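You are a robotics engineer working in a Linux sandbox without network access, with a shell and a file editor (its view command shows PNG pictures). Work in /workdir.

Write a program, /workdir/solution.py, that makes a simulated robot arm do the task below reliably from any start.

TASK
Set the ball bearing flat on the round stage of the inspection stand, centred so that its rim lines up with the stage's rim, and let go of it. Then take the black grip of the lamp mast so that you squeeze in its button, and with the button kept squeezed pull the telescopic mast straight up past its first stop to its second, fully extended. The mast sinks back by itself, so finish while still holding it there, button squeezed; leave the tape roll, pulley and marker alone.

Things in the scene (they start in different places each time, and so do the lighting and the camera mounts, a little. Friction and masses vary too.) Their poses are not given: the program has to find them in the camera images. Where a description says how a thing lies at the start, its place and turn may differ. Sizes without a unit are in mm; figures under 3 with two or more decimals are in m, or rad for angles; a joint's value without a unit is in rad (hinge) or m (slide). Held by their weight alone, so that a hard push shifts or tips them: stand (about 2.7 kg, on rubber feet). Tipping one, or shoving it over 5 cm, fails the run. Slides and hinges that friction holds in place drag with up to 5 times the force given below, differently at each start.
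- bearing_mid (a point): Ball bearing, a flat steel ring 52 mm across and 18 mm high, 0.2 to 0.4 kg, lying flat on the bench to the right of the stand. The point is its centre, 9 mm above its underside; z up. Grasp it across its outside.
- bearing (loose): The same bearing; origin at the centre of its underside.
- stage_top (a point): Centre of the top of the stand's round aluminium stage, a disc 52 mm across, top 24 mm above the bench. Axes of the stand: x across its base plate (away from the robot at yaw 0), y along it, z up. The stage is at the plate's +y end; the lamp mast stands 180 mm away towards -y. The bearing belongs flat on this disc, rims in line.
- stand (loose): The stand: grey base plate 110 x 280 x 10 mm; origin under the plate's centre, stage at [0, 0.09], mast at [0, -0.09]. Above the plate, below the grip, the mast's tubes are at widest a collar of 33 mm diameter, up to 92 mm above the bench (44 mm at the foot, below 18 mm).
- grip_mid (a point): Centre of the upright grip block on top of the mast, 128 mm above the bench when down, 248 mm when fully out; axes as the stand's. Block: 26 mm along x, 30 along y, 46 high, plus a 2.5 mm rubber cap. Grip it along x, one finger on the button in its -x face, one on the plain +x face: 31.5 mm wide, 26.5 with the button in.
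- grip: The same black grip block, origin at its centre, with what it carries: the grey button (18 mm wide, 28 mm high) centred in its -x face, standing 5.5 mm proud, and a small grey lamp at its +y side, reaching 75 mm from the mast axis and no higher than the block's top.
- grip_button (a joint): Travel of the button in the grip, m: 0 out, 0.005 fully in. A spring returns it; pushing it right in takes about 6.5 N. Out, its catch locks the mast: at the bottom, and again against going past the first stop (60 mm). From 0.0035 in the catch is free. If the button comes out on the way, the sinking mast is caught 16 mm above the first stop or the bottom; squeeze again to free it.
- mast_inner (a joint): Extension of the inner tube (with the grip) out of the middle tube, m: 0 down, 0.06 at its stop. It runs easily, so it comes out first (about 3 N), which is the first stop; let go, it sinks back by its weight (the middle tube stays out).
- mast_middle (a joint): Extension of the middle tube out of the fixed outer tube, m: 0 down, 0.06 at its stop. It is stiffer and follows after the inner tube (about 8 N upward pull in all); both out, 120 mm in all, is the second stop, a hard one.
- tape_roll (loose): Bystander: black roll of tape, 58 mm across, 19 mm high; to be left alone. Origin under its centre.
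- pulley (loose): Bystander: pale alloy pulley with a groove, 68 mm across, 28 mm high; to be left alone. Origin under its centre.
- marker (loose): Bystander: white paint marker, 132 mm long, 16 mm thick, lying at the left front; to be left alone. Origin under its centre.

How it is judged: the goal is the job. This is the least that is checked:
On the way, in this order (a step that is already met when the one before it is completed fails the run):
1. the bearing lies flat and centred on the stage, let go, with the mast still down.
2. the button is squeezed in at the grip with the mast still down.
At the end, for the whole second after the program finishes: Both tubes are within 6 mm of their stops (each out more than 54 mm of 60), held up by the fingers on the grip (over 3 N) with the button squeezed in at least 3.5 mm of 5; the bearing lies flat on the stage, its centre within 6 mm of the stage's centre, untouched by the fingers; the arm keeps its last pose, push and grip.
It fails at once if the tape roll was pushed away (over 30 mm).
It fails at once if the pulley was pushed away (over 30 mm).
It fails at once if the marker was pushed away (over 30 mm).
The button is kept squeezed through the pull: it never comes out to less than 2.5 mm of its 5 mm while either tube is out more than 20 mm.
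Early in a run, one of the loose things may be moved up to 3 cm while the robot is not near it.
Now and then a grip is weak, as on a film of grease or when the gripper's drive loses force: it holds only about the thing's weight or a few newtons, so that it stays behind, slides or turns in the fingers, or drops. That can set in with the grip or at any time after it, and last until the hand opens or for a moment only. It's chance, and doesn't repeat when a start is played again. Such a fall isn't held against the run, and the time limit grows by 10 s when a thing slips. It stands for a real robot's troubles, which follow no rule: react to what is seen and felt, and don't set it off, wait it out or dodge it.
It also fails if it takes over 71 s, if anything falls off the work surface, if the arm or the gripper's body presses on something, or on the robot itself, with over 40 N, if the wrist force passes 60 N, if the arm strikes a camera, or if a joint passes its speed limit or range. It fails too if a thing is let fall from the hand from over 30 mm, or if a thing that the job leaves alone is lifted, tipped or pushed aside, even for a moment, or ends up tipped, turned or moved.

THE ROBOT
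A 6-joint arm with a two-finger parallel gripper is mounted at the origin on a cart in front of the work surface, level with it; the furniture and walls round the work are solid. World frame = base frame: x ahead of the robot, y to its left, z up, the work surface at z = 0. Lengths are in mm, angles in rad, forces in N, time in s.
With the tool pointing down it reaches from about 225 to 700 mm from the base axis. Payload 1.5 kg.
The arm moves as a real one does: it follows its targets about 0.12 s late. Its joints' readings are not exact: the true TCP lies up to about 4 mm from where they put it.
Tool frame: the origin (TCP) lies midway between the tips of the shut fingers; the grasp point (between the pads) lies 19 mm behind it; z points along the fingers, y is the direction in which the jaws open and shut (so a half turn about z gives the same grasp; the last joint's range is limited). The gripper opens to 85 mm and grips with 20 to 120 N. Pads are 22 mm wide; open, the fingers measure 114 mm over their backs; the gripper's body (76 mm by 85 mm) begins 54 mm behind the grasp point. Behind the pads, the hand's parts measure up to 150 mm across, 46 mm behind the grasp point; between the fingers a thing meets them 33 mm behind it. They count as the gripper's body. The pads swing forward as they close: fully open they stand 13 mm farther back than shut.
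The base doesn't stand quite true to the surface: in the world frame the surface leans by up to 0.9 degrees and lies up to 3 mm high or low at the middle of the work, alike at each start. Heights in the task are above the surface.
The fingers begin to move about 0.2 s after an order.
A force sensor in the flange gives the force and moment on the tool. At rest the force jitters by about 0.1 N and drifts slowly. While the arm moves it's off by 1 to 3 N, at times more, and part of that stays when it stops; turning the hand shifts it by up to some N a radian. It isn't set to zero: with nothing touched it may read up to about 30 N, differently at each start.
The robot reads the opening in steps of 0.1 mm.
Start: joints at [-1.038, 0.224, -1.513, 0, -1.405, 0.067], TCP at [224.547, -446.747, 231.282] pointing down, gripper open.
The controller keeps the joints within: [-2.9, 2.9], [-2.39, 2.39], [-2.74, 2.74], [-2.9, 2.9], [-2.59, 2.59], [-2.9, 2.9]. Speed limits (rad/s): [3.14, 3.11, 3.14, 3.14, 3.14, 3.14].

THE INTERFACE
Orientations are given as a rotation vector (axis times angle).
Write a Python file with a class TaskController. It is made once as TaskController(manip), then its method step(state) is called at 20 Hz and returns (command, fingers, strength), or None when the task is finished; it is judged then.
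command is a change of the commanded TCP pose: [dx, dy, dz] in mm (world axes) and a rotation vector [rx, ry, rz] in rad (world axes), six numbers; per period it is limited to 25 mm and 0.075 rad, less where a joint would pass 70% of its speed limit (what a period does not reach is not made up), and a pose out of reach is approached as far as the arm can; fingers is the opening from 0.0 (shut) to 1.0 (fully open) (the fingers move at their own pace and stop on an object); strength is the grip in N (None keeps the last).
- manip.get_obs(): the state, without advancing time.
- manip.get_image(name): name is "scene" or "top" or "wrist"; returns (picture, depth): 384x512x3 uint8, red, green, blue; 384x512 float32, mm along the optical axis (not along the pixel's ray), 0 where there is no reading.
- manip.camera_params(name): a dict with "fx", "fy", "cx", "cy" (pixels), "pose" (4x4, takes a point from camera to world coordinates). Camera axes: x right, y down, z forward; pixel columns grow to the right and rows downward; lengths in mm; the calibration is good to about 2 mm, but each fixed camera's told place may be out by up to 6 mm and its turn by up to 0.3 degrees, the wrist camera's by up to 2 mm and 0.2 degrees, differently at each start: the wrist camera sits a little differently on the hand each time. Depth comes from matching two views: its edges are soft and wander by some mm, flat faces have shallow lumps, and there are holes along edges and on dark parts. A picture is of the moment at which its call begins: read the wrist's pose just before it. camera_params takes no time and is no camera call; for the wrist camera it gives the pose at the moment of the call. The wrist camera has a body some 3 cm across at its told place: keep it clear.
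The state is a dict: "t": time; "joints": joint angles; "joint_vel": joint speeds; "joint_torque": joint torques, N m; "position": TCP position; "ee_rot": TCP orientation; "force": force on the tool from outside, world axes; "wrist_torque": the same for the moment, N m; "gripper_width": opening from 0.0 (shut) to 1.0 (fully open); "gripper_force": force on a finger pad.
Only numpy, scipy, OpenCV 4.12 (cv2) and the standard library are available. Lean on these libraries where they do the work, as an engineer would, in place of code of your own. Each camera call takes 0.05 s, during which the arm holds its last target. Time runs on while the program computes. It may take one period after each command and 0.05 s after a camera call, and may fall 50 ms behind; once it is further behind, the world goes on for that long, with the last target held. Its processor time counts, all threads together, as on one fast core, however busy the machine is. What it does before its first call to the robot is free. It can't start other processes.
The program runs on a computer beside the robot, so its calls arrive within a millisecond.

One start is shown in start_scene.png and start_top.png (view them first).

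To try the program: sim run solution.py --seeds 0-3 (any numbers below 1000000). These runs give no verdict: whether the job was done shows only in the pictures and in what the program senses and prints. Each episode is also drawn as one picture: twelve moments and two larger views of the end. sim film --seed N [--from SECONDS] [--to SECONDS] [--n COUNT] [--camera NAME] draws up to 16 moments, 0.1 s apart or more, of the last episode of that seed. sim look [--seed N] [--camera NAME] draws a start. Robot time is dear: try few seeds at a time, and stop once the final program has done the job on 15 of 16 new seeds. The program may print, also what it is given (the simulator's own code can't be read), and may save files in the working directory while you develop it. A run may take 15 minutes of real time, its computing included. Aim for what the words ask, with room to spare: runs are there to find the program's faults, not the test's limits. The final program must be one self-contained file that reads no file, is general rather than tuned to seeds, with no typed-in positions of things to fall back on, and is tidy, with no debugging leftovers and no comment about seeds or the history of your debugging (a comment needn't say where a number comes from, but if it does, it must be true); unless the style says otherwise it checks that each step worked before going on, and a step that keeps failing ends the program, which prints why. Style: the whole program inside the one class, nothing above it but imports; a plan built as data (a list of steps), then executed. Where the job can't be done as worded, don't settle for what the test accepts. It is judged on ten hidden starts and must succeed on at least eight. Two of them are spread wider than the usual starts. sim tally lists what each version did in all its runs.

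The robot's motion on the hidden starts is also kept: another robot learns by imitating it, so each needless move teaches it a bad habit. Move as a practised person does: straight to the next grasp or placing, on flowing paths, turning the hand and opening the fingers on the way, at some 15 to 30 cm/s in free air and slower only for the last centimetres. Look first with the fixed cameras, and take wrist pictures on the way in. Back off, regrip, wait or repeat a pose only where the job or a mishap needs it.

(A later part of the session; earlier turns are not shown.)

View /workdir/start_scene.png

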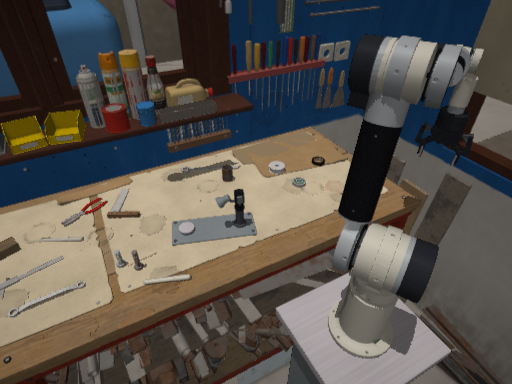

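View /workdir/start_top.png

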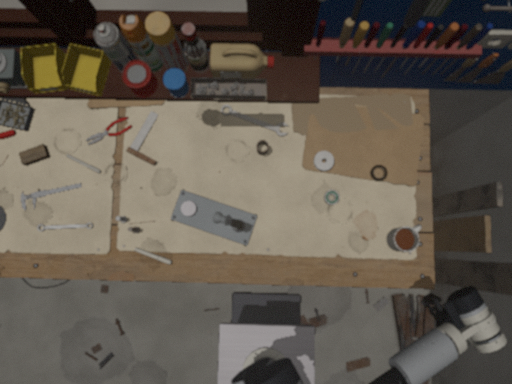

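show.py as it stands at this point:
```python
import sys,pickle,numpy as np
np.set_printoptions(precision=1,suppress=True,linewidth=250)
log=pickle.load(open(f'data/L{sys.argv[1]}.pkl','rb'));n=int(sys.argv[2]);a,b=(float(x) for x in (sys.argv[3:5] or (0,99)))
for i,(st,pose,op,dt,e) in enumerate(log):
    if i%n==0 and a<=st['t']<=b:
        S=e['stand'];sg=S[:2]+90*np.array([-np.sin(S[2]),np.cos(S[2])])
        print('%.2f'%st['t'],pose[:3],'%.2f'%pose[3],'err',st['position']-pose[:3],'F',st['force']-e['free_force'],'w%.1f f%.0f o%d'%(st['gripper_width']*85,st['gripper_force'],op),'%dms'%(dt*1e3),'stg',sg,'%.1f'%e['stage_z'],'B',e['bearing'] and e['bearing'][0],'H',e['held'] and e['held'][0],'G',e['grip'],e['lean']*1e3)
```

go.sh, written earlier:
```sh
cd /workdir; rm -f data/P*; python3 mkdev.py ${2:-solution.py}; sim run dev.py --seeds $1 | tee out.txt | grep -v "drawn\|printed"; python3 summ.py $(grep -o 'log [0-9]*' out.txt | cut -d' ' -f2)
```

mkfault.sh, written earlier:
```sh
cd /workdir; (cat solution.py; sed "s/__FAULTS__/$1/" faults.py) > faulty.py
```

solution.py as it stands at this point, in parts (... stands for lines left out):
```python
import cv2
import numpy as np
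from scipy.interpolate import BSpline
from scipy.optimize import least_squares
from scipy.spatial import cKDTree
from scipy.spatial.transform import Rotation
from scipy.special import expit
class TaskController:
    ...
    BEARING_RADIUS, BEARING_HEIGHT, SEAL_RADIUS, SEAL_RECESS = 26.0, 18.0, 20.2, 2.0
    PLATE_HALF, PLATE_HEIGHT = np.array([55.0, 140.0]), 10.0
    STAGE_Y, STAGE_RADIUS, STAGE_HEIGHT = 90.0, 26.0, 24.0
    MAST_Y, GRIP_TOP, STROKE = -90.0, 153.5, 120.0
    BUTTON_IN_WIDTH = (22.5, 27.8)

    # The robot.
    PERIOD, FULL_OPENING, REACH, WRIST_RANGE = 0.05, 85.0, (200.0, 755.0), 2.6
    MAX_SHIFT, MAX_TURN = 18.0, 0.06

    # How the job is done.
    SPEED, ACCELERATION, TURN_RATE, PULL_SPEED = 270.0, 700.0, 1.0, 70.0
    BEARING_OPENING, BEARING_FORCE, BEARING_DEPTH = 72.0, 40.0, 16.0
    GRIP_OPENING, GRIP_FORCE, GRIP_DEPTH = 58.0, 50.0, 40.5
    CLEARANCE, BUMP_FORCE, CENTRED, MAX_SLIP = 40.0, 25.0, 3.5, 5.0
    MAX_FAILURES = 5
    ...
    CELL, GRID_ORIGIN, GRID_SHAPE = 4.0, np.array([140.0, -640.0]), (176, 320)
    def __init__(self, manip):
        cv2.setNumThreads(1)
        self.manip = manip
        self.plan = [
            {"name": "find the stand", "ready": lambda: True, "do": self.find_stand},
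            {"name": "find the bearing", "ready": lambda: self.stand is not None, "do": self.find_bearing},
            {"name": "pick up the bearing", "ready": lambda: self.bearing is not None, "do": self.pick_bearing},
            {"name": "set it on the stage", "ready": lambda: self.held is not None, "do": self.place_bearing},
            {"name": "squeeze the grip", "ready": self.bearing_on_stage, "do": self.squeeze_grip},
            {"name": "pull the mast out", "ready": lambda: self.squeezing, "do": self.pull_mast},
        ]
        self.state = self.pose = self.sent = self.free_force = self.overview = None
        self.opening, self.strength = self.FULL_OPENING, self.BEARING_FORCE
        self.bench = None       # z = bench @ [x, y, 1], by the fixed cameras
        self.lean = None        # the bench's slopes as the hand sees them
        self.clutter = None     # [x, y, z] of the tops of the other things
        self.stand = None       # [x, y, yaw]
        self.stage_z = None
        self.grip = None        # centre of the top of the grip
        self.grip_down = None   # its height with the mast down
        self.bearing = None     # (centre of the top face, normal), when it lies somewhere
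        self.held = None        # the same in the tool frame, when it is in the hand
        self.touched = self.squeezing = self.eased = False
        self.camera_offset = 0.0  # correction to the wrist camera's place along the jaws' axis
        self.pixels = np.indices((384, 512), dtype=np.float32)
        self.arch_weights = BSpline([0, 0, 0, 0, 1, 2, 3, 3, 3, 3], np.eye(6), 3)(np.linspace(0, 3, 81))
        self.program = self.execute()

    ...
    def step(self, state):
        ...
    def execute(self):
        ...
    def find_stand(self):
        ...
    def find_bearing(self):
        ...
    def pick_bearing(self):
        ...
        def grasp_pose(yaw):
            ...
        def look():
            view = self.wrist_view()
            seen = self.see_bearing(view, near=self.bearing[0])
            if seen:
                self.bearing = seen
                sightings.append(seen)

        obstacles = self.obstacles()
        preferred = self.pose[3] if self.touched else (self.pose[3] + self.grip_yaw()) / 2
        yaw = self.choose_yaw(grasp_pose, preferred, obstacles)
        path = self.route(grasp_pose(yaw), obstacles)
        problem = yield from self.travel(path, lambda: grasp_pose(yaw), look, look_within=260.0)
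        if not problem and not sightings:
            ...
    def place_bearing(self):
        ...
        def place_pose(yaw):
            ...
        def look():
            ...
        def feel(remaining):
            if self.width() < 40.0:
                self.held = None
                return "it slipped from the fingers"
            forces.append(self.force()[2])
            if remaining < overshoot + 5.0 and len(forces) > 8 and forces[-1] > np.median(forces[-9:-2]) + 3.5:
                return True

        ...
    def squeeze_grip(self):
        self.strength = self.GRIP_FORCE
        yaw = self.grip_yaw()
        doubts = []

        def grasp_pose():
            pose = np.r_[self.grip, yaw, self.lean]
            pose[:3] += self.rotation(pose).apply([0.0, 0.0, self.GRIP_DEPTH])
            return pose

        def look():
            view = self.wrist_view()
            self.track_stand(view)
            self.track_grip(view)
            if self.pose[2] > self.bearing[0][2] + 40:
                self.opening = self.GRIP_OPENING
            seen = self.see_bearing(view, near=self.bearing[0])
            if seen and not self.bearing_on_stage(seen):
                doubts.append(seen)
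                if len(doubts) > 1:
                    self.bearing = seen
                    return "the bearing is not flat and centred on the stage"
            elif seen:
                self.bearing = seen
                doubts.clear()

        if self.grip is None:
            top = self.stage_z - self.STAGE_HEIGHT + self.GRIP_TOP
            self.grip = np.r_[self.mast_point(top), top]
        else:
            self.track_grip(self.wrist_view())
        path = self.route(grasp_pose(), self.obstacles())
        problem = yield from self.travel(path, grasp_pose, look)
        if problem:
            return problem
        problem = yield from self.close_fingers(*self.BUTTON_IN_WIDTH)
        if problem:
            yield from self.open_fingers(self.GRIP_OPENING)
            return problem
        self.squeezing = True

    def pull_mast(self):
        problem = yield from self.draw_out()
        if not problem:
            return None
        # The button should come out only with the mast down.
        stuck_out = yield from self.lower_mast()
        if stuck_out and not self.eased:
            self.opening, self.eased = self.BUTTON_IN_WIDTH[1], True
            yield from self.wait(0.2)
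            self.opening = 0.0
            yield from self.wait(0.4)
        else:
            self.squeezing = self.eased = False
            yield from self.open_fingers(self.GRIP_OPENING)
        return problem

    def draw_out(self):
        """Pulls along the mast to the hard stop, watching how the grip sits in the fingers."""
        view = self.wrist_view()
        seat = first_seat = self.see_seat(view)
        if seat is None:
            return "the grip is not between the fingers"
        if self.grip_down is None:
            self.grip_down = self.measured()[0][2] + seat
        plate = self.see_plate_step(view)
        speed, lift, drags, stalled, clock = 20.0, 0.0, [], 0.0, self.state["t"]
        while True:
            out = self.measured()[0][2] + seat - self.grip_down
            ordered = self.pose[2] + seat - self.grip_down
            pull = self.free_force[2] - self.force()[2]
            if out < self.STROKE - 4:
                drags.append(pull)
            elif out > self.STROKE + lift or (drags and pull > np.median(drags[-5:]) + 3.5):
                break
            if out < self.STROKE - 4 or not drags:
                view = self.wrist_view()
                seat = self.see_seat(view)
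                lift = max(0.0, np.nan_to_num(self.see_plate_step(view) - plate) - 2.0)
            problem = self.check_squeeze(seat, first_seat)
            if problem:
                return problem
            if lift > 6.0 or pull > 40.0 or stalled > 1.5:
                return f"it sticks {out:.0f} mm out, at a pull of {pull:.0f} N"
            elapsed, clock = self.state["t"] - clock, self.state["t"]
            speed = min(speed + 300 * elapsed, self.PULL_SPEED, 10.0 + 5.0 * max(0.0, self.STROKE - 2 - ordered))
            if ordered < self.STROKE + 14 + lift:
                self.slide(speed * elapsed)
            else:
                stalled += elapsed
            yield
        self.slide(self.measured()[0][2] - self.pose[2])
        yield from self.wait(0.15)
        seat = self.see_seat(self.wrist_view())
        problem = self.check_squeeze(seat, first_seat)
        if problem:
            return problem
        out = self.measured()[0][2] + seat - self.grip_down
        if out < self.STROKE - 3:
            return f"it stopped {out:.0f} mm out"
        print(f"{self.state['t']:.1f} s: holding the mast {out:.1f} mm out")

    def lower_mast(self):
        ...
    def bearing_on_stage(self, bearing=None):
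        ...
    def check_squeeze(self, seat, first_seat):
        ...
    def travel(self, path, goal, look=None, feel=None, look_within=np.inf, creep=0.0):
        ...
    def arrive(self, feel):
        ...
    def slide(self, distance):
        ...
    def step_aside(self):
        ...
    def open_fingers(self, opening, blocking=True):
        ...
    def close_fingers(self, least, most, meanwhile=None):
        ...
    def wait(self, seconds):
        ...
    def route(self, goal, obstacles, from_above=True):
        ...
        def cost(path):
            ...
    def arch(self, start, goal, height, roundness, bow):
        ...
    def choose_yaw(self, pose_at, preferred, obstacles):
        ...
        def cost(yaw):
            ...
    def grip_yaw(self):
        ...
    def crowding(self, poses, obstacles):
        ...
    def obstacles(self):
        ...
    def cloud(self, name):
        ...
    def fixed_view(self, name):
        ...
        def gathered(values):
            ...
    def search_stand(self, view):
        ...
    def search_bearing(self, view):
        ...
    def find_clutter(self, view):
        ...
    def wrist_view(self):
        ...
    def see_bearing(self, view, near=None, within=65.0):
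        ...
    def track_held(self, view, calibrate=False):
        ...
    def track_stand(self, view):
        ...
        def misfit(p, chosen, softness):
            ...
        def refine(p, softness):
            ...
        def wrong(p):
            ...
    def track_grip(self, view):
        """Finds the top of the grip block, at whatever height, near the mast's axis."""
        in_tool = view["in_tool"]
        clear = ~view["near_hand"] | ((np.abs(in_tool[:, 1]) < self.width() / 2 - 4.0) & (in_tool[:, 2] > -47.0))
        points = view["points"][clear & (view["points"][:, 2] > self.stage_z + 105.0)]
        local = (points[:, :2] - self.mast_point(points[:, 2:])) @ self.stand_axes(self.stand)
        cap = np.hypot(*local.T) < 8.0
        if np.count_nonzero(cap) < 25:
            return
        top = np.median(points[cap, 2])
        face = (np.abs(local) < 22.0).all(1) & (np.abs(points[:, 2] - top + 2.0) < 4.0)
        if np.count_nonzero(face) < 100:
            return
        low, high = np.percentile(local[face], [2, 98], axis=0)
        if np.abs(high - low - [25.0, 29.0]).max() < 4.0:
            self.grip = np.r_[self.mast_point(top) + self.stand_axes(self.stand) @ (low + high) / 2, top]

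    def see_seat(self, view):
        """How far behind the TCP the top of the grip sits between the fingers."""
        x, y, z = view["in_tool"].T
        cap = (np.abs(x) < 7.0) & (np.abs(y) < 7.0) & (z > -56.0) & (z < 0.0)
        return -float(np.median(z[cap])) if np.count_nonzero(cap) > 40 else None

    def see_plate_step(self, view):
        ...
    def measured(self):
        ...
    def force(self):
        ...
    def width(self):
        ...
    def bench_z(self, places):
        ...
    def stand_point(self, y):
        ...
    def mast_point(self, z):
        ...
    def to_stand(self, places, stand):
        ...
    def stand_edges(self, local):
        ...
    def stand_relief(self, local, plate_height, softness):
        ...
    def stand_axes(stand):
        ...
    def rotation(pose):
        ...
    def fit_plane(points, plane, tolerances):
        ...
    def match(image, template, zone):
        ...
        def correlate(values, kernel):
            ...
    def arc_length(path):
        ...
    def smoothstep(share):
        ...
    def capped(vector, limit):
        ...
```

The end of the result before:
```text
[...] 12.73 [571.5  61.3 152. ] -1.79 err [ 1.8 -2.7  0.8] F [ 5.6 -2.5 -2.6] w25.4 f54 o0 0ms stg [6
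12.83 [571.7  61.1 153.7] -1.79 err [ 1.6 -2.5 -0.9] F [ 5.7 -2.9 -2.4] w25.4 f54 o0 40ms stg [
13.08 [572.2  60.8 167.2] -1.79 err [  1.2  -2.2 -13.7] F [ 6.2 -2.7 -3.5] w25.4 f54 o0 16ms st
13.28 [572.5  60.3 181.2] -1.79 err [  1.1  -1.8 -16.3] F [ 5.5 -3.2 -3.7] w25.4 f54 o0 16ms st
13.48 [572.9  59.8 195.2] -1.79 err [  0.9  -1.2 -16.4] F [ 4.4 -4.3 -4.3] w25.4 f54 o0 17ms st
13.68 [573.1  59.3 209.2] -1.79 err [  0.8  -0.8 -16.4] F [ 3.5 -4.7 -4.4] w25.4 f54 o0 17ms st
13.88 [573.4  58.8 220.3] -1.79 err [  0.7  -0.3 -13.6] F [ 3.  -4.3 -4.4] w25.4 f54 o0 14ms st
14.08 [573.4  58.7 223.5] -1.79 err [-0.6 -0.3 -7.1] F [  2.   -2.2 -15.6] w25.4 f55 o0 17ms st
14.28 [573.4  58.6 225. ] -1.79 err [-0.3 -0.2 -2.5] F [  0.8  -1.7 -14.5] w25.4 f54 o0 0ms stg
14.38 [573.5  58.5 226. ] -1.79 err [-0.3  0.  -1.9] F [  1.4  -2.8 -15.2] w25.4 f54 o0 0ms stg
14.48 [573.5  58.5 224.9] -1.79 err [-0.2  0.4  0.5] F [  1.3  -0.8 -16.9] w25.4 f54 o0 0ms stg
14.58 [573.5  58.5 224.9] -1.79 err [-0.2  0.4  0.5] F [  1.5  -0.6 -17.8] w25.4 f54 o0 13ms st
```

```bash
cd /workdir; python3 - <<'E'
s=open('solution.py').read()
def rep(a,b):
    global s
    assert s.count(a)==1,a
    s=s.replace(a,b)
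rep("""            yield from self.open_fingers(self.GRIP_OPENING)
        return problem

    def draw_out""","""            yield from self.open_fingers(self.GRIP_OPENING)
            yield from self.wait(0.2)
            # The grip now stands at an unknown height: the hand goes no lower unless it sees it there.
            seat = self.see_seat(self.wrist_view())
            self.grip[2] = self.measured()[0][2] + (seat or self.GRIP_DEPTH)
        return problem

    def draw_out""")
rep("(in_tool[:, 2] > -47.0)","(in_tool[:, 2] > -self.PALM)")
rep("(z > -56.0)","(z > -self.PALM)")
rep("MAX_SHIFT, MAX_TURN = 18.0, 0.06","PALM, MAX_SHIFT, MAX_TURN = 56.0, 18.0, 0.06")
open('solution.py','w').write(s)
E
bash mkfault.sh "{408460:('mast',1.5,27.6,98),425089:('mast',1.2,36,0.5)}"; bash go.sh 6-7 faulty.py;  python3 show.py 408460 2 15 23 | cut -c1-95
```

```text
seed 6: ran (21.38 s, 0.38 s of it while the program computed)
  peaks (forces smoothed over 0.04 s; joint_speed as a share of its limit): {'wrist_N': 15.44, 'joint_speed': 0.42}
    fault ('mast', 1.5, 27.6, 98)
    13.4 s: could not pull the mast out: the grip slid 10 mm in the fingers
    17.6 s: could not pull the mast out: the grip slid 7 mm in the fingers
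    19.9 s: holding the mast 117.6 mm out
    log 408460
seed 7: ran (14.76 s, 0.36 s of it while the program computed)
  peaks (forces smoothed over 0.04 s; joint_speed as a share of its limit): {'wrist_N': 23.13, 'joint_speed': 0.35}
    fault ('mast', 1.2, 36, 0.5)
    11.0 s: could not pull the mast out: the grip slid 13 mm in the fingers
    13.4 s: holding the mast 120.5 mm out
    log 425089
2 run
408460 stand [580.   11.1] -0.10 b0 [ 602. -250.] off [ 0.1 -1. ] cam -1.4 drag 6.3 lat 6.6 Fend [  0.6  -1.7 -14.2] w 25.4 cpu 49
425089 stand [591.6 149. ] -0.23 b0 [ 462. -134.] off [0.5 1.1] cam -0.0 drag 10.4 lat 7.4 Fend [ -0.2   1.4 -19.7] w 25.4 cpu 58
15.15 [572.  -82.4 205.2] -1.67 err [ 0.8 -0.2 12.8] F [-1.8  0.7  1.7] w27.6 f4 o0 16ms stg [5
15.35 [572.1 -82.3 198.6] -1.67 err [ 0.6 -0.2 12.6] F [-1.9 -0.   2.5] w27.6 f5 o0 18ms stg [5
15.55 [572.1 -82.3 192. ] -1.67 err [ 0.3 -0.2  9.9] F [-1.7  0.7  0.9] w27.6 f5 o0 17ms stg [5
15.75 [572.  -82.2 185.4] -1.67 err [ 0.2 -0.3  8.8] F [-1.2  1.4  1.4] w27.6 f5 o0 22ms stg [5
15.95 [572.  -82.1 178.8] -1.67 err [ 0.1 -0.3  8.5] F [-2.1  1.5  1.5] w27.6 f5 o0 18ms stg [5
16.15 [571.9 -82.  172.2] -1.67 err [ 0.2 -0.4  8.4] F [-2.5  2.2  2.1] w27.6 f5 o0 21ms stg [5
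16.35 [571.9 -81.9 165.6] -1.67 err [ 0.1 -0.5  8.3] F [-2.2  2.8  1.8] w27.6 f5 o0 19ms stg [5
16.55 [571.8 -81.7 159. ] -1.67 err [ 0.1 -0.7  8.3] F [-1.   3.3  2.1] w27.6 f5 o0 22ms stg [5
16.75 [571.7 -81.6 152.9] -1.67 err [ 0.2 -0.9  8.2] F [-2.1 -0.1  6.3] w27.6 f4 o0 19ms stg [5
16.95 [571.5 -81.6 154.1] -1.67 err [ 0.4 -0.9  1.3] F [-3.1  0.1  7.3] w27.6 f4 o58 20ms stg [
17.10 [571.5 -81.6 154.1] -1.67 err [ 0.3 -0.9 -1.1] F [-2.3  0.2  6. ] w27.6 f4 o58 0ms stg [5
17.20 [571.5 -81.6 154.1] -1.67 err [ 0.3 -0.9 -1.1] F [-2.2  0.1  5.8] w27.6 f4 o58 0ms stg [5
17.30 [571.5 -81.6 154.1] -1.67 err [ 0.3 -0.9 -1.2] F [-0.3  0.3  0.1] w40.8 f0 o58 0ms stg [5
17.40 [571.5 -81.6 154.1] -1.67 err [ 0.3 -0.9 -1.2] F [ 0.1  0.1 -0.1] w55.6 f0 o58 0ms stg [5
17.50 [571.5 -81.6 154.1] -1.67 err [ 0.3 -0.9 -1.2] F [ 0.4  0.4 -0.6] w58.0 f0 o58 0ms stg [5
17.65 [571.8 -81.5 156.9] -1.67 err [-0. -1. -4.] F [-0.3 -0.  -0.5] w58.0 f0 o58 22ms stg [589
17.80 [572.2 -81.4 160.8] -1.67 err [-1.8 -1.  -7.9] F [ 0.5 -0.4 -0.9] w58.0 f0 o58 0ms stg [5
17.90 [572.3 -81.4 161.1] -1.67 err [-2.2 -1.  -6. ] F [ 0.3 -1.  -0.1] w58.0 f0 o0 0ms stg [58
18.00 [572.3 -81.4 161.1] -1.67 err [-0.8 -1.1 -2.5] F [0. 0. 0.] w58.0 f0 o0 0ms stg [589.3 10
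18.10 [572.3 -81.4 161.1] -1.67 err [-0.4 -0.7 -0.9] F [0. 0. 0.] w58.0 f0 o0 0ms stg [589.3 10
18.20 [572.3 -81.4 161.1] -1.67 err [-0.3 -0.4 -0.4] F [-0.6  0.5  0. ] w44.9 f0 o0 0ms stg [58
18.30 [572.3 -81.4 161.1] -1.67 err [-0.7 -0.2  0.1] F [-4.3  0.5  4. ] w29.9 f2 o0 0ms stg [58
18.40 [572.3 -81.4 162.9] -1.67 err [-0.4 -0.2 -1.2] F [ 2.5 -0.4 -4.1] w25.4 f52 o0 40ms stg [
18.65 [572.4 -81.5 176.4] -1.67 err [ -0.4  -0.1 -14.6] F [ 1.4 -0.4 -6.6] w25.4 f52 o0 17ms st
18.85 [572.4 -81.6 190.4] -1.67 err [ -0.2  -0.  -16.8] F [-0.5 -0.7 -6. ] w25.4 f51 o0 15ms st
19.05 [572.4 -81.7 204.4] -1.67 err [ -0.   -0.  -16.1] F [-0.3  0.9 -6.8] w25.4 f51 o0 17ms st
19.25 [572.3 -81.8 218.4] -1.67 err [  0.1   0.  -16. ] F [-0.5 -1.3 -7.2] w25.4 f51 o0 16ms st
19.45 [572.3 -81.9 229.8] -1.67 err [  0.2   0.1 -13.3] F [ 0.4 -2.8 -5.7] w25.4 f51 o0 17ms st
19.65 [572.4 -82.  233.2] -1.67 err [-0.   0.1 -6.1] F [  1.3  -1.3 -14.7] w25.4 f51 o0 15ms st
19.80 [572.4 -82.  230.5] -1.67 err [0.  0.1 1.2] F [  1.6  -1.6 -14.6] w25.4 f51 o0 0ms stg [5
19.90 [572.4 -82.  230.5] -1.67 err [0.1 0.1 1.5] F [  0.6  -1.7 -14.2] w25.4 f51 o0 12ms stg [
```

```bash
cd /workdir; python3 - <<'E'
s=open('solution.py').read()
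def rep(a,b):
    global s
    assert s.count(a)==1,a
    s=s.replace(a,b)
def between(a,b,new):
    global s
    i=s.index(a);j=s.index(b,i);s=s[:i]+new+s[j:]
rep("""            if out < self.STROKE - 4:
                drags.append(pull)
""","""            if out < self.STROKE - 1.5:
                drags.append(pull)
""")
between("""            seen = self.see_bearing(view, near=self.bearing[0])
            if seen and not""","        if self.grip is None:",'''            seen = self.see_bearing(view, near=self.bearing[0])
            if seen and self.bearing_on_stage(seen):
                self.bearing, self.placing_seen = seen, True
                doubts.clear()
            elif seen or not self.placing_seen:
                doubts.append(seen)
                if len(doubts) > 1:
                    self.bearing = seen
                    return "the bearing is not flat and centred on the stage"

''')
rep("""        self.held = None
        yield from self.open_fingers""","""        self.held, self.placing_seen = None, False
        yield from self.open_fingers""")
rep("""        self.touched = self.squeezing = self.eased = False
""","""        self.touched = False    # a grasp of the bearing has been tried
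        self.placing_seen = False
        self.squeezing = False  # the fingers hold the grip with its button in
        self.eased = False      # that hold has been eased and renewed once
""")
rep("""        if stuck_out and not self.eased:
""","""        if stuck_out and not self.eased:
            # It cannot be brought down, so take a fresh hold while keeping the button in.
""")
open('solution.py','w').write(s)
E
awk 'length>120{print FILENAME": "FNR}' solution.py; sed -n 1,440p solution.py
```

```text
solution.py: 782
import cv2
import numpy as np
from scipy.interpolate import BSpline
from scipy.optimize import least_squares
from scipy.spatial import cKDTree
from scipy.spatial.transform import Rotation
from scipy.special import expit


class TaskController:
    """Sets the bearing on the stand's stage, then squeezes the mast's grip and pulls it fully out.

    Lengths are in mm. A pose is [x, y, z, yaw, slope_x, slope_y]: the TCP, the heading of the tool's
    x axis (the camera's side), and the slopes of the plane that the tool stands square to.
    Each step of the plan is a generator that yields once per period and returns None, or why it failed.
    """

    # The things.
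    BEARING_RADIUS, BEARING_HEIGHT, SEAL_RADIUS, SEAL_RECESS = 26.0, 18.0, 20.2, 2.0
    PLATE_HALF, PLATE_HEIGHT = np.array([55.0, 140.0]), 10.0
    STAGE_Y, STAGE_RADIUS, STAGE_HEIGHT = 90.0, 26.0, 24.0
    MAST_Y, GRIP_TOP, STROKE = -90.0, 153.5, 120.0
    BUTTON_IN_WIDTH = (22.5, 27.8)

    # The robot.
    PERIOD, FULL_OPENING, REACH, WRIST_RANGE = 0.05, 85.0, (200.0, 755.0), 2.6
    PALM, MAX_SHIFT, MAX_TURN = 56.0, 18.0, 0.06

    # How the job is done.
    SPEED, ACCELERATION, TURN_RATE, PULL_SPEED = 270.0, 700.0, 1.0, 70.0
    BEARING_OPENING, BEARING_FORCE, BEARING_DEPTH = 72.0, 40.0, 16.0
    GRIP_OPENING, GRIP_FORCE, GRIP_DEPTH = 58.0, 50.0, 40.5
    CLEARANCE, BUMP_FORCE, CENTRED, MAX_SLIP = 40.0, 25.0, 3.5, 5.0
    MAX_FAILURES = 5

    # The grid on which the fixed cameras' points are gathered.
    CELL, GRID_ORIGIN, GRID_SHAPE = 4.0, np.array([140.0, -640.0]), (176, 320)

    def __init__(self, manip):
        cv2.setNumThreads(1)
        self.manip = manip
        self.plan = [
            {"name": "find the stand", "ready": lambda: True, "do": self.find_stand},
            {"name": "find the bearing", "ready": lambda: self.stand is not None, "do": self.find_bearing},
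            {"name": "pick up the bearing", "ready": lambda: self.bearing is not None, "do": self.pick_bearing},
            {"name": "set it on the stage", "ready": lambda: self.held is not None, "do": self.place_bearing},
            {"name": "squeeze the grip", "ready": self.bearing_on_stage, "do": self.squeeze_grip},
            {"name": "pull the mast out", "ready": lambda: self.squeezing, "do": self.pull_mast},
        ]
        self.state = self.pose = self.sent = self.free_force = self.overview = None
        self.opening, self.strength = self.FULL_OPENING, self.BEARING_FORCE
        self.bench = None       # z = bench @ [x, y, 1], by the fixed cameras
        self.lean = None        # the bench's slopes as the hand sees them
        self.clutter = None     # [x, y, z] of the tops of the other things
        self.stand = None       # [x, y, yaw]
        self.stage_z = None
        self.grip = None        # centre of the top of the grip
        self.grip_down = None   # its height with the mast down
        self.bearing = None     # (centre of the top face, normal), when it lies somewhere
        self.held = None        # the same in the tool frame, when it is in the hand
        self.touched = False    # a grasp of the bearing has been tried
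        self.placing_seen = False
        self.squeezing = False  # the fingers hold the grip with its button in
        self.eased = False      # that hold has been eased and renewed once
        self.camera_offset = 0.0  # correction to the wrist camera's place along the jaws' axis
        self.pixels = np.indices((384, 512), dtype=np.float32)
        self.arch_weights = BSpline([0, 0, 0, 0, 1, 2, 3, 3, 3, 3], np.eye(6), 3)(np.linspace(0, 3, 81))
        self.program = self.execute()

    # ------------------------------------------------------------------ running the plan

    def step(self, state):
        self.state = state
        if self.pose is None:
            self.sent = self.measured()
            heading = self.sent[1].as_matrix()[:, 0]
            self.pose = np.r_[self.sent[0], np.arctan2(heading[1], heading[0]), 0.0, 0.0]
            self.free_force = self.force()
        try:
            next(self.program)
        except StopIteration:
            return None
        shift = self.capped(self.pose[:3] - self.sent[0], self.MAX_SHIFT)
        turn = self.capped((self.rotation(self.pose) * self.sent[1].inv()).as_rotvec(), self.MAX_TURN)
        self.sent = (self.sent[0] + shift, Rotation.from_rotvec(turn) * self.sent[1])
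        return np.r_[shift, turn], self.opening / self.FULL_OPENING, self.strength

    def execute(self):
        """Always does the furthest step that is ready, so a mishap leads back as far as it must."""
        failures = {step["name"]: 0 for step in self.plan}
        while True:
            step = next(step for step in reversed(self.plan) if step["ready"]())
            problem = yield from step["do"]()
            if problem:
                failures[step["name"]] += 1
                print(f"{self.state['t']:.1f} s: could not {step['name']}: {problem}")
                if failures[step["name"]] >= self.MAX_FAILURES:
                    print(f"Giving up: '{step['name']}' keeps failing.")
                    return
                yield
            elif step is self.plan[-1]:
                return

    # ------------------------------------------------------------------ the steps

    def find_stand(self):
        self.overview = top = self.fixed_view("top")
        self.bench = top["plane"].copy()
        self.lean = self.bench[:2].copy()
        guess = self.search_stand(top)
        if guess is None:
            yield from self.wait(0.3)
            return "the top camera shows nothing of its shape"
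        self.stand = guess
        self.stage_z = self.bench_z(self.stand_point(self.STAGE_Y)) + self.STAGE_HEIGHT
        self.track_stand(top)
        self.clutter = self.find_clutter(top)

    def find_bearing(self):
        if self.touched:
            self.opening = self.BEARING_OPENING
            yield from self.wait(0.25)
            self.bearing = self.see_bearing(self.wrist_view())
            self.overview = None
        if self.bearing is None:
            self.bearing = (self.search_bearing(self.overview or self.fixed_view("top"))
                            or self.search_bearing(self.fixed_view("scene")))
        self.overview = None
        if self.bearing is None:
            yield from self.step_aside()
            return "no camera shows it"
        apart = np.linalg.norm(self.clutter[:, :2] - self.bearing[0][:2], axis=1)
        self.clutter = self.clutter[(apart > self.BEARING_RADIUS + 12.0) | self.touched]

    def pick_bearing(self):
        if self.bearing[1][2] < np.cos(0.7):
            self.bearing = None
            yield from self.wait(0.5)
            return "it is not lying on its face"
        self.strength = self.BEARING_FORCE
        yield from self.open_fingers(self.BEARING_OPENING, blocking=self.pose[2] < self.bearing[0][2] + 80)
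        sightings = []

        def grasp_pose(yaw):
            top, normal = self.bearing
            raised = max(0.0, 0.6 * self.BEARING_RADIUS * np.hypot(*normal[:2]) - 1.0)
            return np.r_[top[:2], top[2] - self.BEARING_DEPTH + raised, yaw, self.lean]

        def look():
            view = self.wrist_view()
            seen = self.see_bearing(view, near=self.bearing[0])
            if seen:
                self.bearing = seen
                sightings.append(seen)

        obstacles = self.obstacles()
        preferred = self.pose[3] if self.touched else (self.pose[3] + self.grip_yaw()) / 2
        yaw = self.choose_yaw(grasp_pose, preferred, obstacles)
        path = self.route(grasp_pose(yaw), obstacles)
        problem = yield from self.travel(path, lambda: grasp_pose(yaw), look, look_within=260.0)
        if not problem and not sightings:
            look()
            problem = None if sightings else "it is not where it was seen"
        if not problem:
            # The stand may have been moved since the first look; the fingers' delay leaves time for another.
            check_stand = None if self.touched else lambda: self.track_stand(self.fixed_view("top"))
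            problem = yield from self.close_fingers(42.0, 55.0, meanwhile=check_stand)
        if not problem:
            problem = self.track_held(self.wrist_view(), calibrate=True)
        self.touched, self.bearing = True, None
        return problem

    def place_bearing(self):
        overshoot = 3.0
        forces = []

        def place_pose(yaw):
            pose = np.r_[self.stand_point(self.STAGE_Y), self.stage_z - overshoot, yaw, self.lean]
            top, normal = self.held
            lowest = self.BEARING_HEIGHT / 2 * abs(normal[2]) + self.BEARING_RADIUS * np.hypot(*normal[:2])
            pose[:3] += [0, 0, lowest] - self.rotation(pose).apply(top - normal * self.BEARING_HEIGHT / 2)
            return pose

        def look():
            view = self.wrist_view()
            self.track_stand(view)
            return self.track_held(view)

        def feel(remaining):
            if self.width() < 40.0:
                self.held = None
                return "it slipped from the fingers"
            forces.append(self.force()[2])
            if remaining < overshoot + 5.0 and len(forces) > 8 and forces[-1] > np.median(forces[-9:-2]) + 3.5:
                return True

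        obstacles = self.obstacles()
        yaw = self.choose_yaw(place_pose, self.grip_yaw(), obstacles)
        path = self.route(place_pose(yaw), obstacles)
        problem = yield from self.travel(path, lambda: place_pose(yaw), look, feel, creep=overshoot + 1.5)
        if problem:
            return problem
        position, rotation = self.measured()
        self.pose[2] = max(self.pose[2], position[2] - 1.0)
        self.bearing = (position + rotation.apply(self.held[0]), np.array([0.0, 0.0, 1.0]))
        self.held, self.placing_seen = None, False
        yield from self.open_fingers(self.BEARING_OPENING)

    def squeeze_grip(self):
        self.strength = self.GRIP_FORCE
        yaw = self.grip_yaw()
        doubts = []

        def grasp_pose():
            pose = np.r_[self.grip, yaw, self.lean]
            pose[:3] += self.rotation(pose).apply([0.0, 0.0, self.GRIP_DEPTH])
            return pose

        def look():
            view = self.wrist_view()
            self.track_stand(view)
            self.track_grip(view)
            if self.pose[2] > self.bearing[0][2] + 40:
                self.opening = self.GRIP_OPENING
            seen = self.see_bearing(view, near=self.bearing[0])
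            if seen and self.bearing_on_stage(seen):
                self.bearing, self.placing_seen = seen, True
                doubts.clear()
            elif seen or not self.placing_seen:
                doubts.append(seen)
                if len(doubts) > 1:
                    self.bearing = seen
                    return "the bearing is not flat and centred on the stage"

        if self.grip is None:
            top = self.stage_z - self.STAGE_HEIGHT + self.GRIP_TOP
            self.grip = np.r_[self.mast_point(top), top]
        else:
            self.track_grip(self.wrist_view())
        path = self.route(grasp_pose(), self.obstacles())
        problem = yield from self.travel(path, grasp_pose, look)
        if problem:
            return problem
        problem = yield from self.close_fingers(*self.BUTTON_IN_WIDTH)
        if problem:
            yield from self.open_fingers(self.GRIP_OPENING)
            return problem
        self.squeezing = True

    def pull_mast(self):
        problem = yield from self.draw_out()
        if not problem:
            return None
        # The button should come out only with the mast down.
        stuck_out = yield from self.lower_mast()
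        if stuck_out and not self.eased:
            # It cannot be brought down, so take a fresh hold while keeping the button in.
            self.opening, self.eased = self.BUTTON_IN_WIDTH[1], True
            yield from self.wait(0.2)
            self.opening = 0.0
            yield from self.wait(0.4)
        else:
            self.squeezing = self.eased = False
            yield from self.open_fingers(self.GRIP_OPENING)
            yield from self.wait(0.2)
            # The grip now stands at an unknown height: the hand goes no lower unless it sees it there.
            seat = self.see_seat(self.wrist_view())
            self.grip[2] = self.measured()[0][2] + (seat or self.GRIP_DEPTH)
        return problem

    def draw_out(self):
        """Pulls along the mast to the hard stop, watching how the grip sits in the fingers."""
        view = self.wrist_view()
        seat = first_seat = self.see_seat(view)
        if seat is None:
            return "the grip is not between the fingers"
        if self.grip_down is None:
            self.grip_down = self.measured()[0][2] + seat
        plate = self.see_plate_step(view)
        speed, lift, drags, stalled, clock = 20.0, 0.0, [], 0.0, self.state["t"]
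        while True:
            out = self.measured()[0][2] + seat - self.grip_down
            ordered = self.pose[2] + seat - self.grip_down
            pull = self.free_force[2] - self.force()[2]
            if out < self.STROKE - 1.5:
                drags.append(pull)
            elif out > self.STROKE + lift or (drags and pull > np.median(drags[-5:]) + 3.5):
                break
            if out < self.STROKE - 4 or not drags:
                view = self.wrist_view()
                seat = self.see_seat(view)
                lift = max(0.0, np.nan_to_num(self.see_plate_step(view) - plate) - 2.0)
            problem = self.check_squeeze(seat, first_seat)
            if problem:
                return problem
            if lift > 6.0 or pull > 40.0 or stalled > 1.5:
                return f"it sticks {out:.0f} mm out, at a pull of {pull:.0f} N"
            elapsed, clock = self.state["t"] - clock, self.state["t"]
            speed = min(speed + 300 * elapsed, self.PULL_SPEED, 10.0 + 5.0 * max(0.0, self.STROKE - 2 - ordered))
            if ordered < self.STROKE + 14 + lift:
                self.slide(speed * elapsed)
            else:
                stalled += elapsed
            yield
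        self.slide(self.measured()[0][2] - self.pose[2])
        yield from self.wait(0.15)
        seat = self.see_seat(self.wrist_view())
        problem = self.check_squeeze(seat, first_seat)
        if problem:
            return problem
        out = self.measured()[0][2] + seat - self.grip_down
        if out < self.STROKE - 3:
            return f"it stopped {out:.0f} mm out"
        print(f"{self.state['t']:.1f} s: holding the mast {out:.1f} mm out")

    def lower_mast(self):
        """Brings the mast nearly down. Returns True if the fingers slide down the grip instead."""
        self.slide(self.measured()[0][2] - self.pose[2] - 3.0)
        deadline, sliding = self.state["t"] + 8.0, False
        while self.state["t"] < deadline and self.grip_down is not None and not sliding:
            yield
            seat = self.see_seat(self.wrist_view())
            caught = self.width() > self.BUTTON_IN_WIDTH[1] + 1.0
            if seat is None or caught or self.force()[2] - self.free_force[2] > 25.0:
                break
            out = self.measured()[0][2] + seat - self.grip_down
            if out < 12.0:
                break
            # The deeper the grip sits the slower, for it must not wedge into the fingers' linkage.
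            sliding = seat > self.GRIP_DEPTH + 3.0
            self.slide(-np.clip(0.4 * min(self.GRIP_DEPTH + 7.0 - seat, out - 6.0), 2.0, 6.0))
        self.slide(self.measured()[0][2] - self.pose[2])
        return sliding

    # ------------------------------------------------------------------ checks

    def bearing_on_stage(self, bearing=None):
        bearing = bearing or self.bearing
        if bearing is None:
            return False
        top, normal = bearing
        return (np.linalg.norm(top[:2] - self.stand_point(self.STAGE_Y)) < self.CENTRED
                and abs(top[2] - self.stage_z - self.BEARING_HEIGHT) < 5.0 and normal[2] > np.cos(0.12))

    def check_squeeze(self, seat, first_seat):
        if seat is None or self.width() < self.BUTTON_IN_WIDTH[0]:
            return "the grip slid out of the fingers"
        if first_seat - seat > self.MAX_SLIP:
            return f"the grip slid {first_seat - seat:.0f} mm in the fingers"
        if self.width() > self.BUTTON_IN_WIDTH[1] or self.state["gripper_force"] < 0.3 * self.strength:
            return "the squeeze has gone weak"

    # ------------------------------------------------------------------ moving

    def travel(self, path, goal, look=None, feel=None, look_within=np.inf, creep=0.0):
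        """Follows a path, bending its end towards goal(), which look() keeps up to date on the way.

        look() and feel(remaining) return a reason to break off; feel returns True for 'arrived'.
        """
        arc = self.arc_length(path)
        length = max(arc[-1], 1e-3)
        turning = np.abs(np.diff(path[:, 3])) / np.maximum(np.diff(arc), 1e-3)
        top_speed = min(self.SPEED, self.TURN_RATE / max(turning.max(), 1e-6))
        end_speed = 14.0 if creep else 25.0
        done, speed, bend = 0.0, 30.0, np.zeros(6)
        self.state = self.manip.get_obs()
        clock, next_look = self.state["t"] - self.PERIOD, self.state["t"] + 0.2
        while True:
            remaining = length - done
            problem = feel and feel(remaining)
            if problem is True:
                return None
            if not problem and done > 40.0 and np.linalg.norm(self.force() - self.free_force) > self.BUMP_FORCE:
                self.pose[:3] = self.measured()[0]
                problem = "the hand bumped into something"
            if not problem and look and 10.0 + creep < remaining < look_within and self.state["t"] >= next_look:
                problem = look()
                next_look = self.state["t"] + (0.09 if remaining < 120.0 else 0.19)
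            if problem:
                return problem
            elapsed, clock = min(self.state["t"] - clock, 0.1), self.state["t"]
            change = goal() - path[-1] - bend
            off_course = np.linalg.norm(change[:3])
            if remaining <= 0.0 and off_course < 0.5:
                return (yield from self.arrive(feel))
            bend += change * min(1.0, 8.0 * elapsed, 130.0 * elapsed / max(off_course, 1e-3))
            room = max(0.0, remaining - creep - (2.0 * off_course if off_course > 3.0 else 0.0))
            speed = min(speed + self.ACCELERATION * elapsed, top_speed, end_speed + 4.5 * room,
                        end_speed + np.sqrt(self.ACCELERATION * room))
            done = min(length, done + speed * elapsed)
            self.pose = np.array([np.interp(done, arc, column) for column in path.T])
            self.pose += bend * self.smoothstep(done / (0.6 * length))
            yield

    def arrive(self, feel):
        """Lets the arm catch up, and makes up any motion that the controller has cut."""
        for period in range(1, 31):
            if feel and feel(0.0) is True:
                return None
            position, rotation = self.measured()
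            error = position - self.pose[:3]
            if np.hypot(*error[:2]) < 2.5 and abs(error[2]) < (1.5 if feel else 8.0):
                return None
            if np.linalg.norm(self.force() - self.free_force) > self.BUMP_FORCE:
                self.pose[:3] = position
                return "the hand bumped into something"
            if period % 10 == 0:
                self.sent = (position, rotation)
            yield
        return "the arm does not get there"

    def slide(self, distance):
        """Moves along the mast, and gives way to sideways force so as not to lever the stand."""
        sideways = (self.force() - self.free_force)[:2]
        self.pose[:2] += self.capped(0.06 * (sideways - self.capped(sideways, 2.0)), 0.3)
        self.pose[:3] += distance * np.r_[-self.bench[:2], 1.0]

    def step_aside(self):
        """Rises and swings to the right, out of the fixed cameras' way."""
        goal = self.pose.copy()
        bearing = max(np.arctan2(goal[1], goal[0]) - 0.45, -1.1)
        goal[:4] = 450.0 * np.cos(bearing), 450.0 * np.sin(bearing), 220.0, self.grip_yaw()
        yield from self.travel(self.route(goal, self.obstacles(), from_above=False), lambda: goal)

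    def open_fingers(self, opening, blocking=True):
        self.opening = opening
        deadline = self.state["t"] + 1.5
        while blocking and self.width() < opening - 14.0 and self.state["t"] < deadline:
            yield

    def close_fingers(self, least, most, meanwhile=None):
        start, widths = self.state["t"], [self.width()]
        self.opening = 0.0
        yield
        if meanwhile:
            meanwhile()
        while self.state["t"] < start + 2.0:
            if self.state["t"] < start + 0.22:
                self.free_force = self.force()
            yield
```

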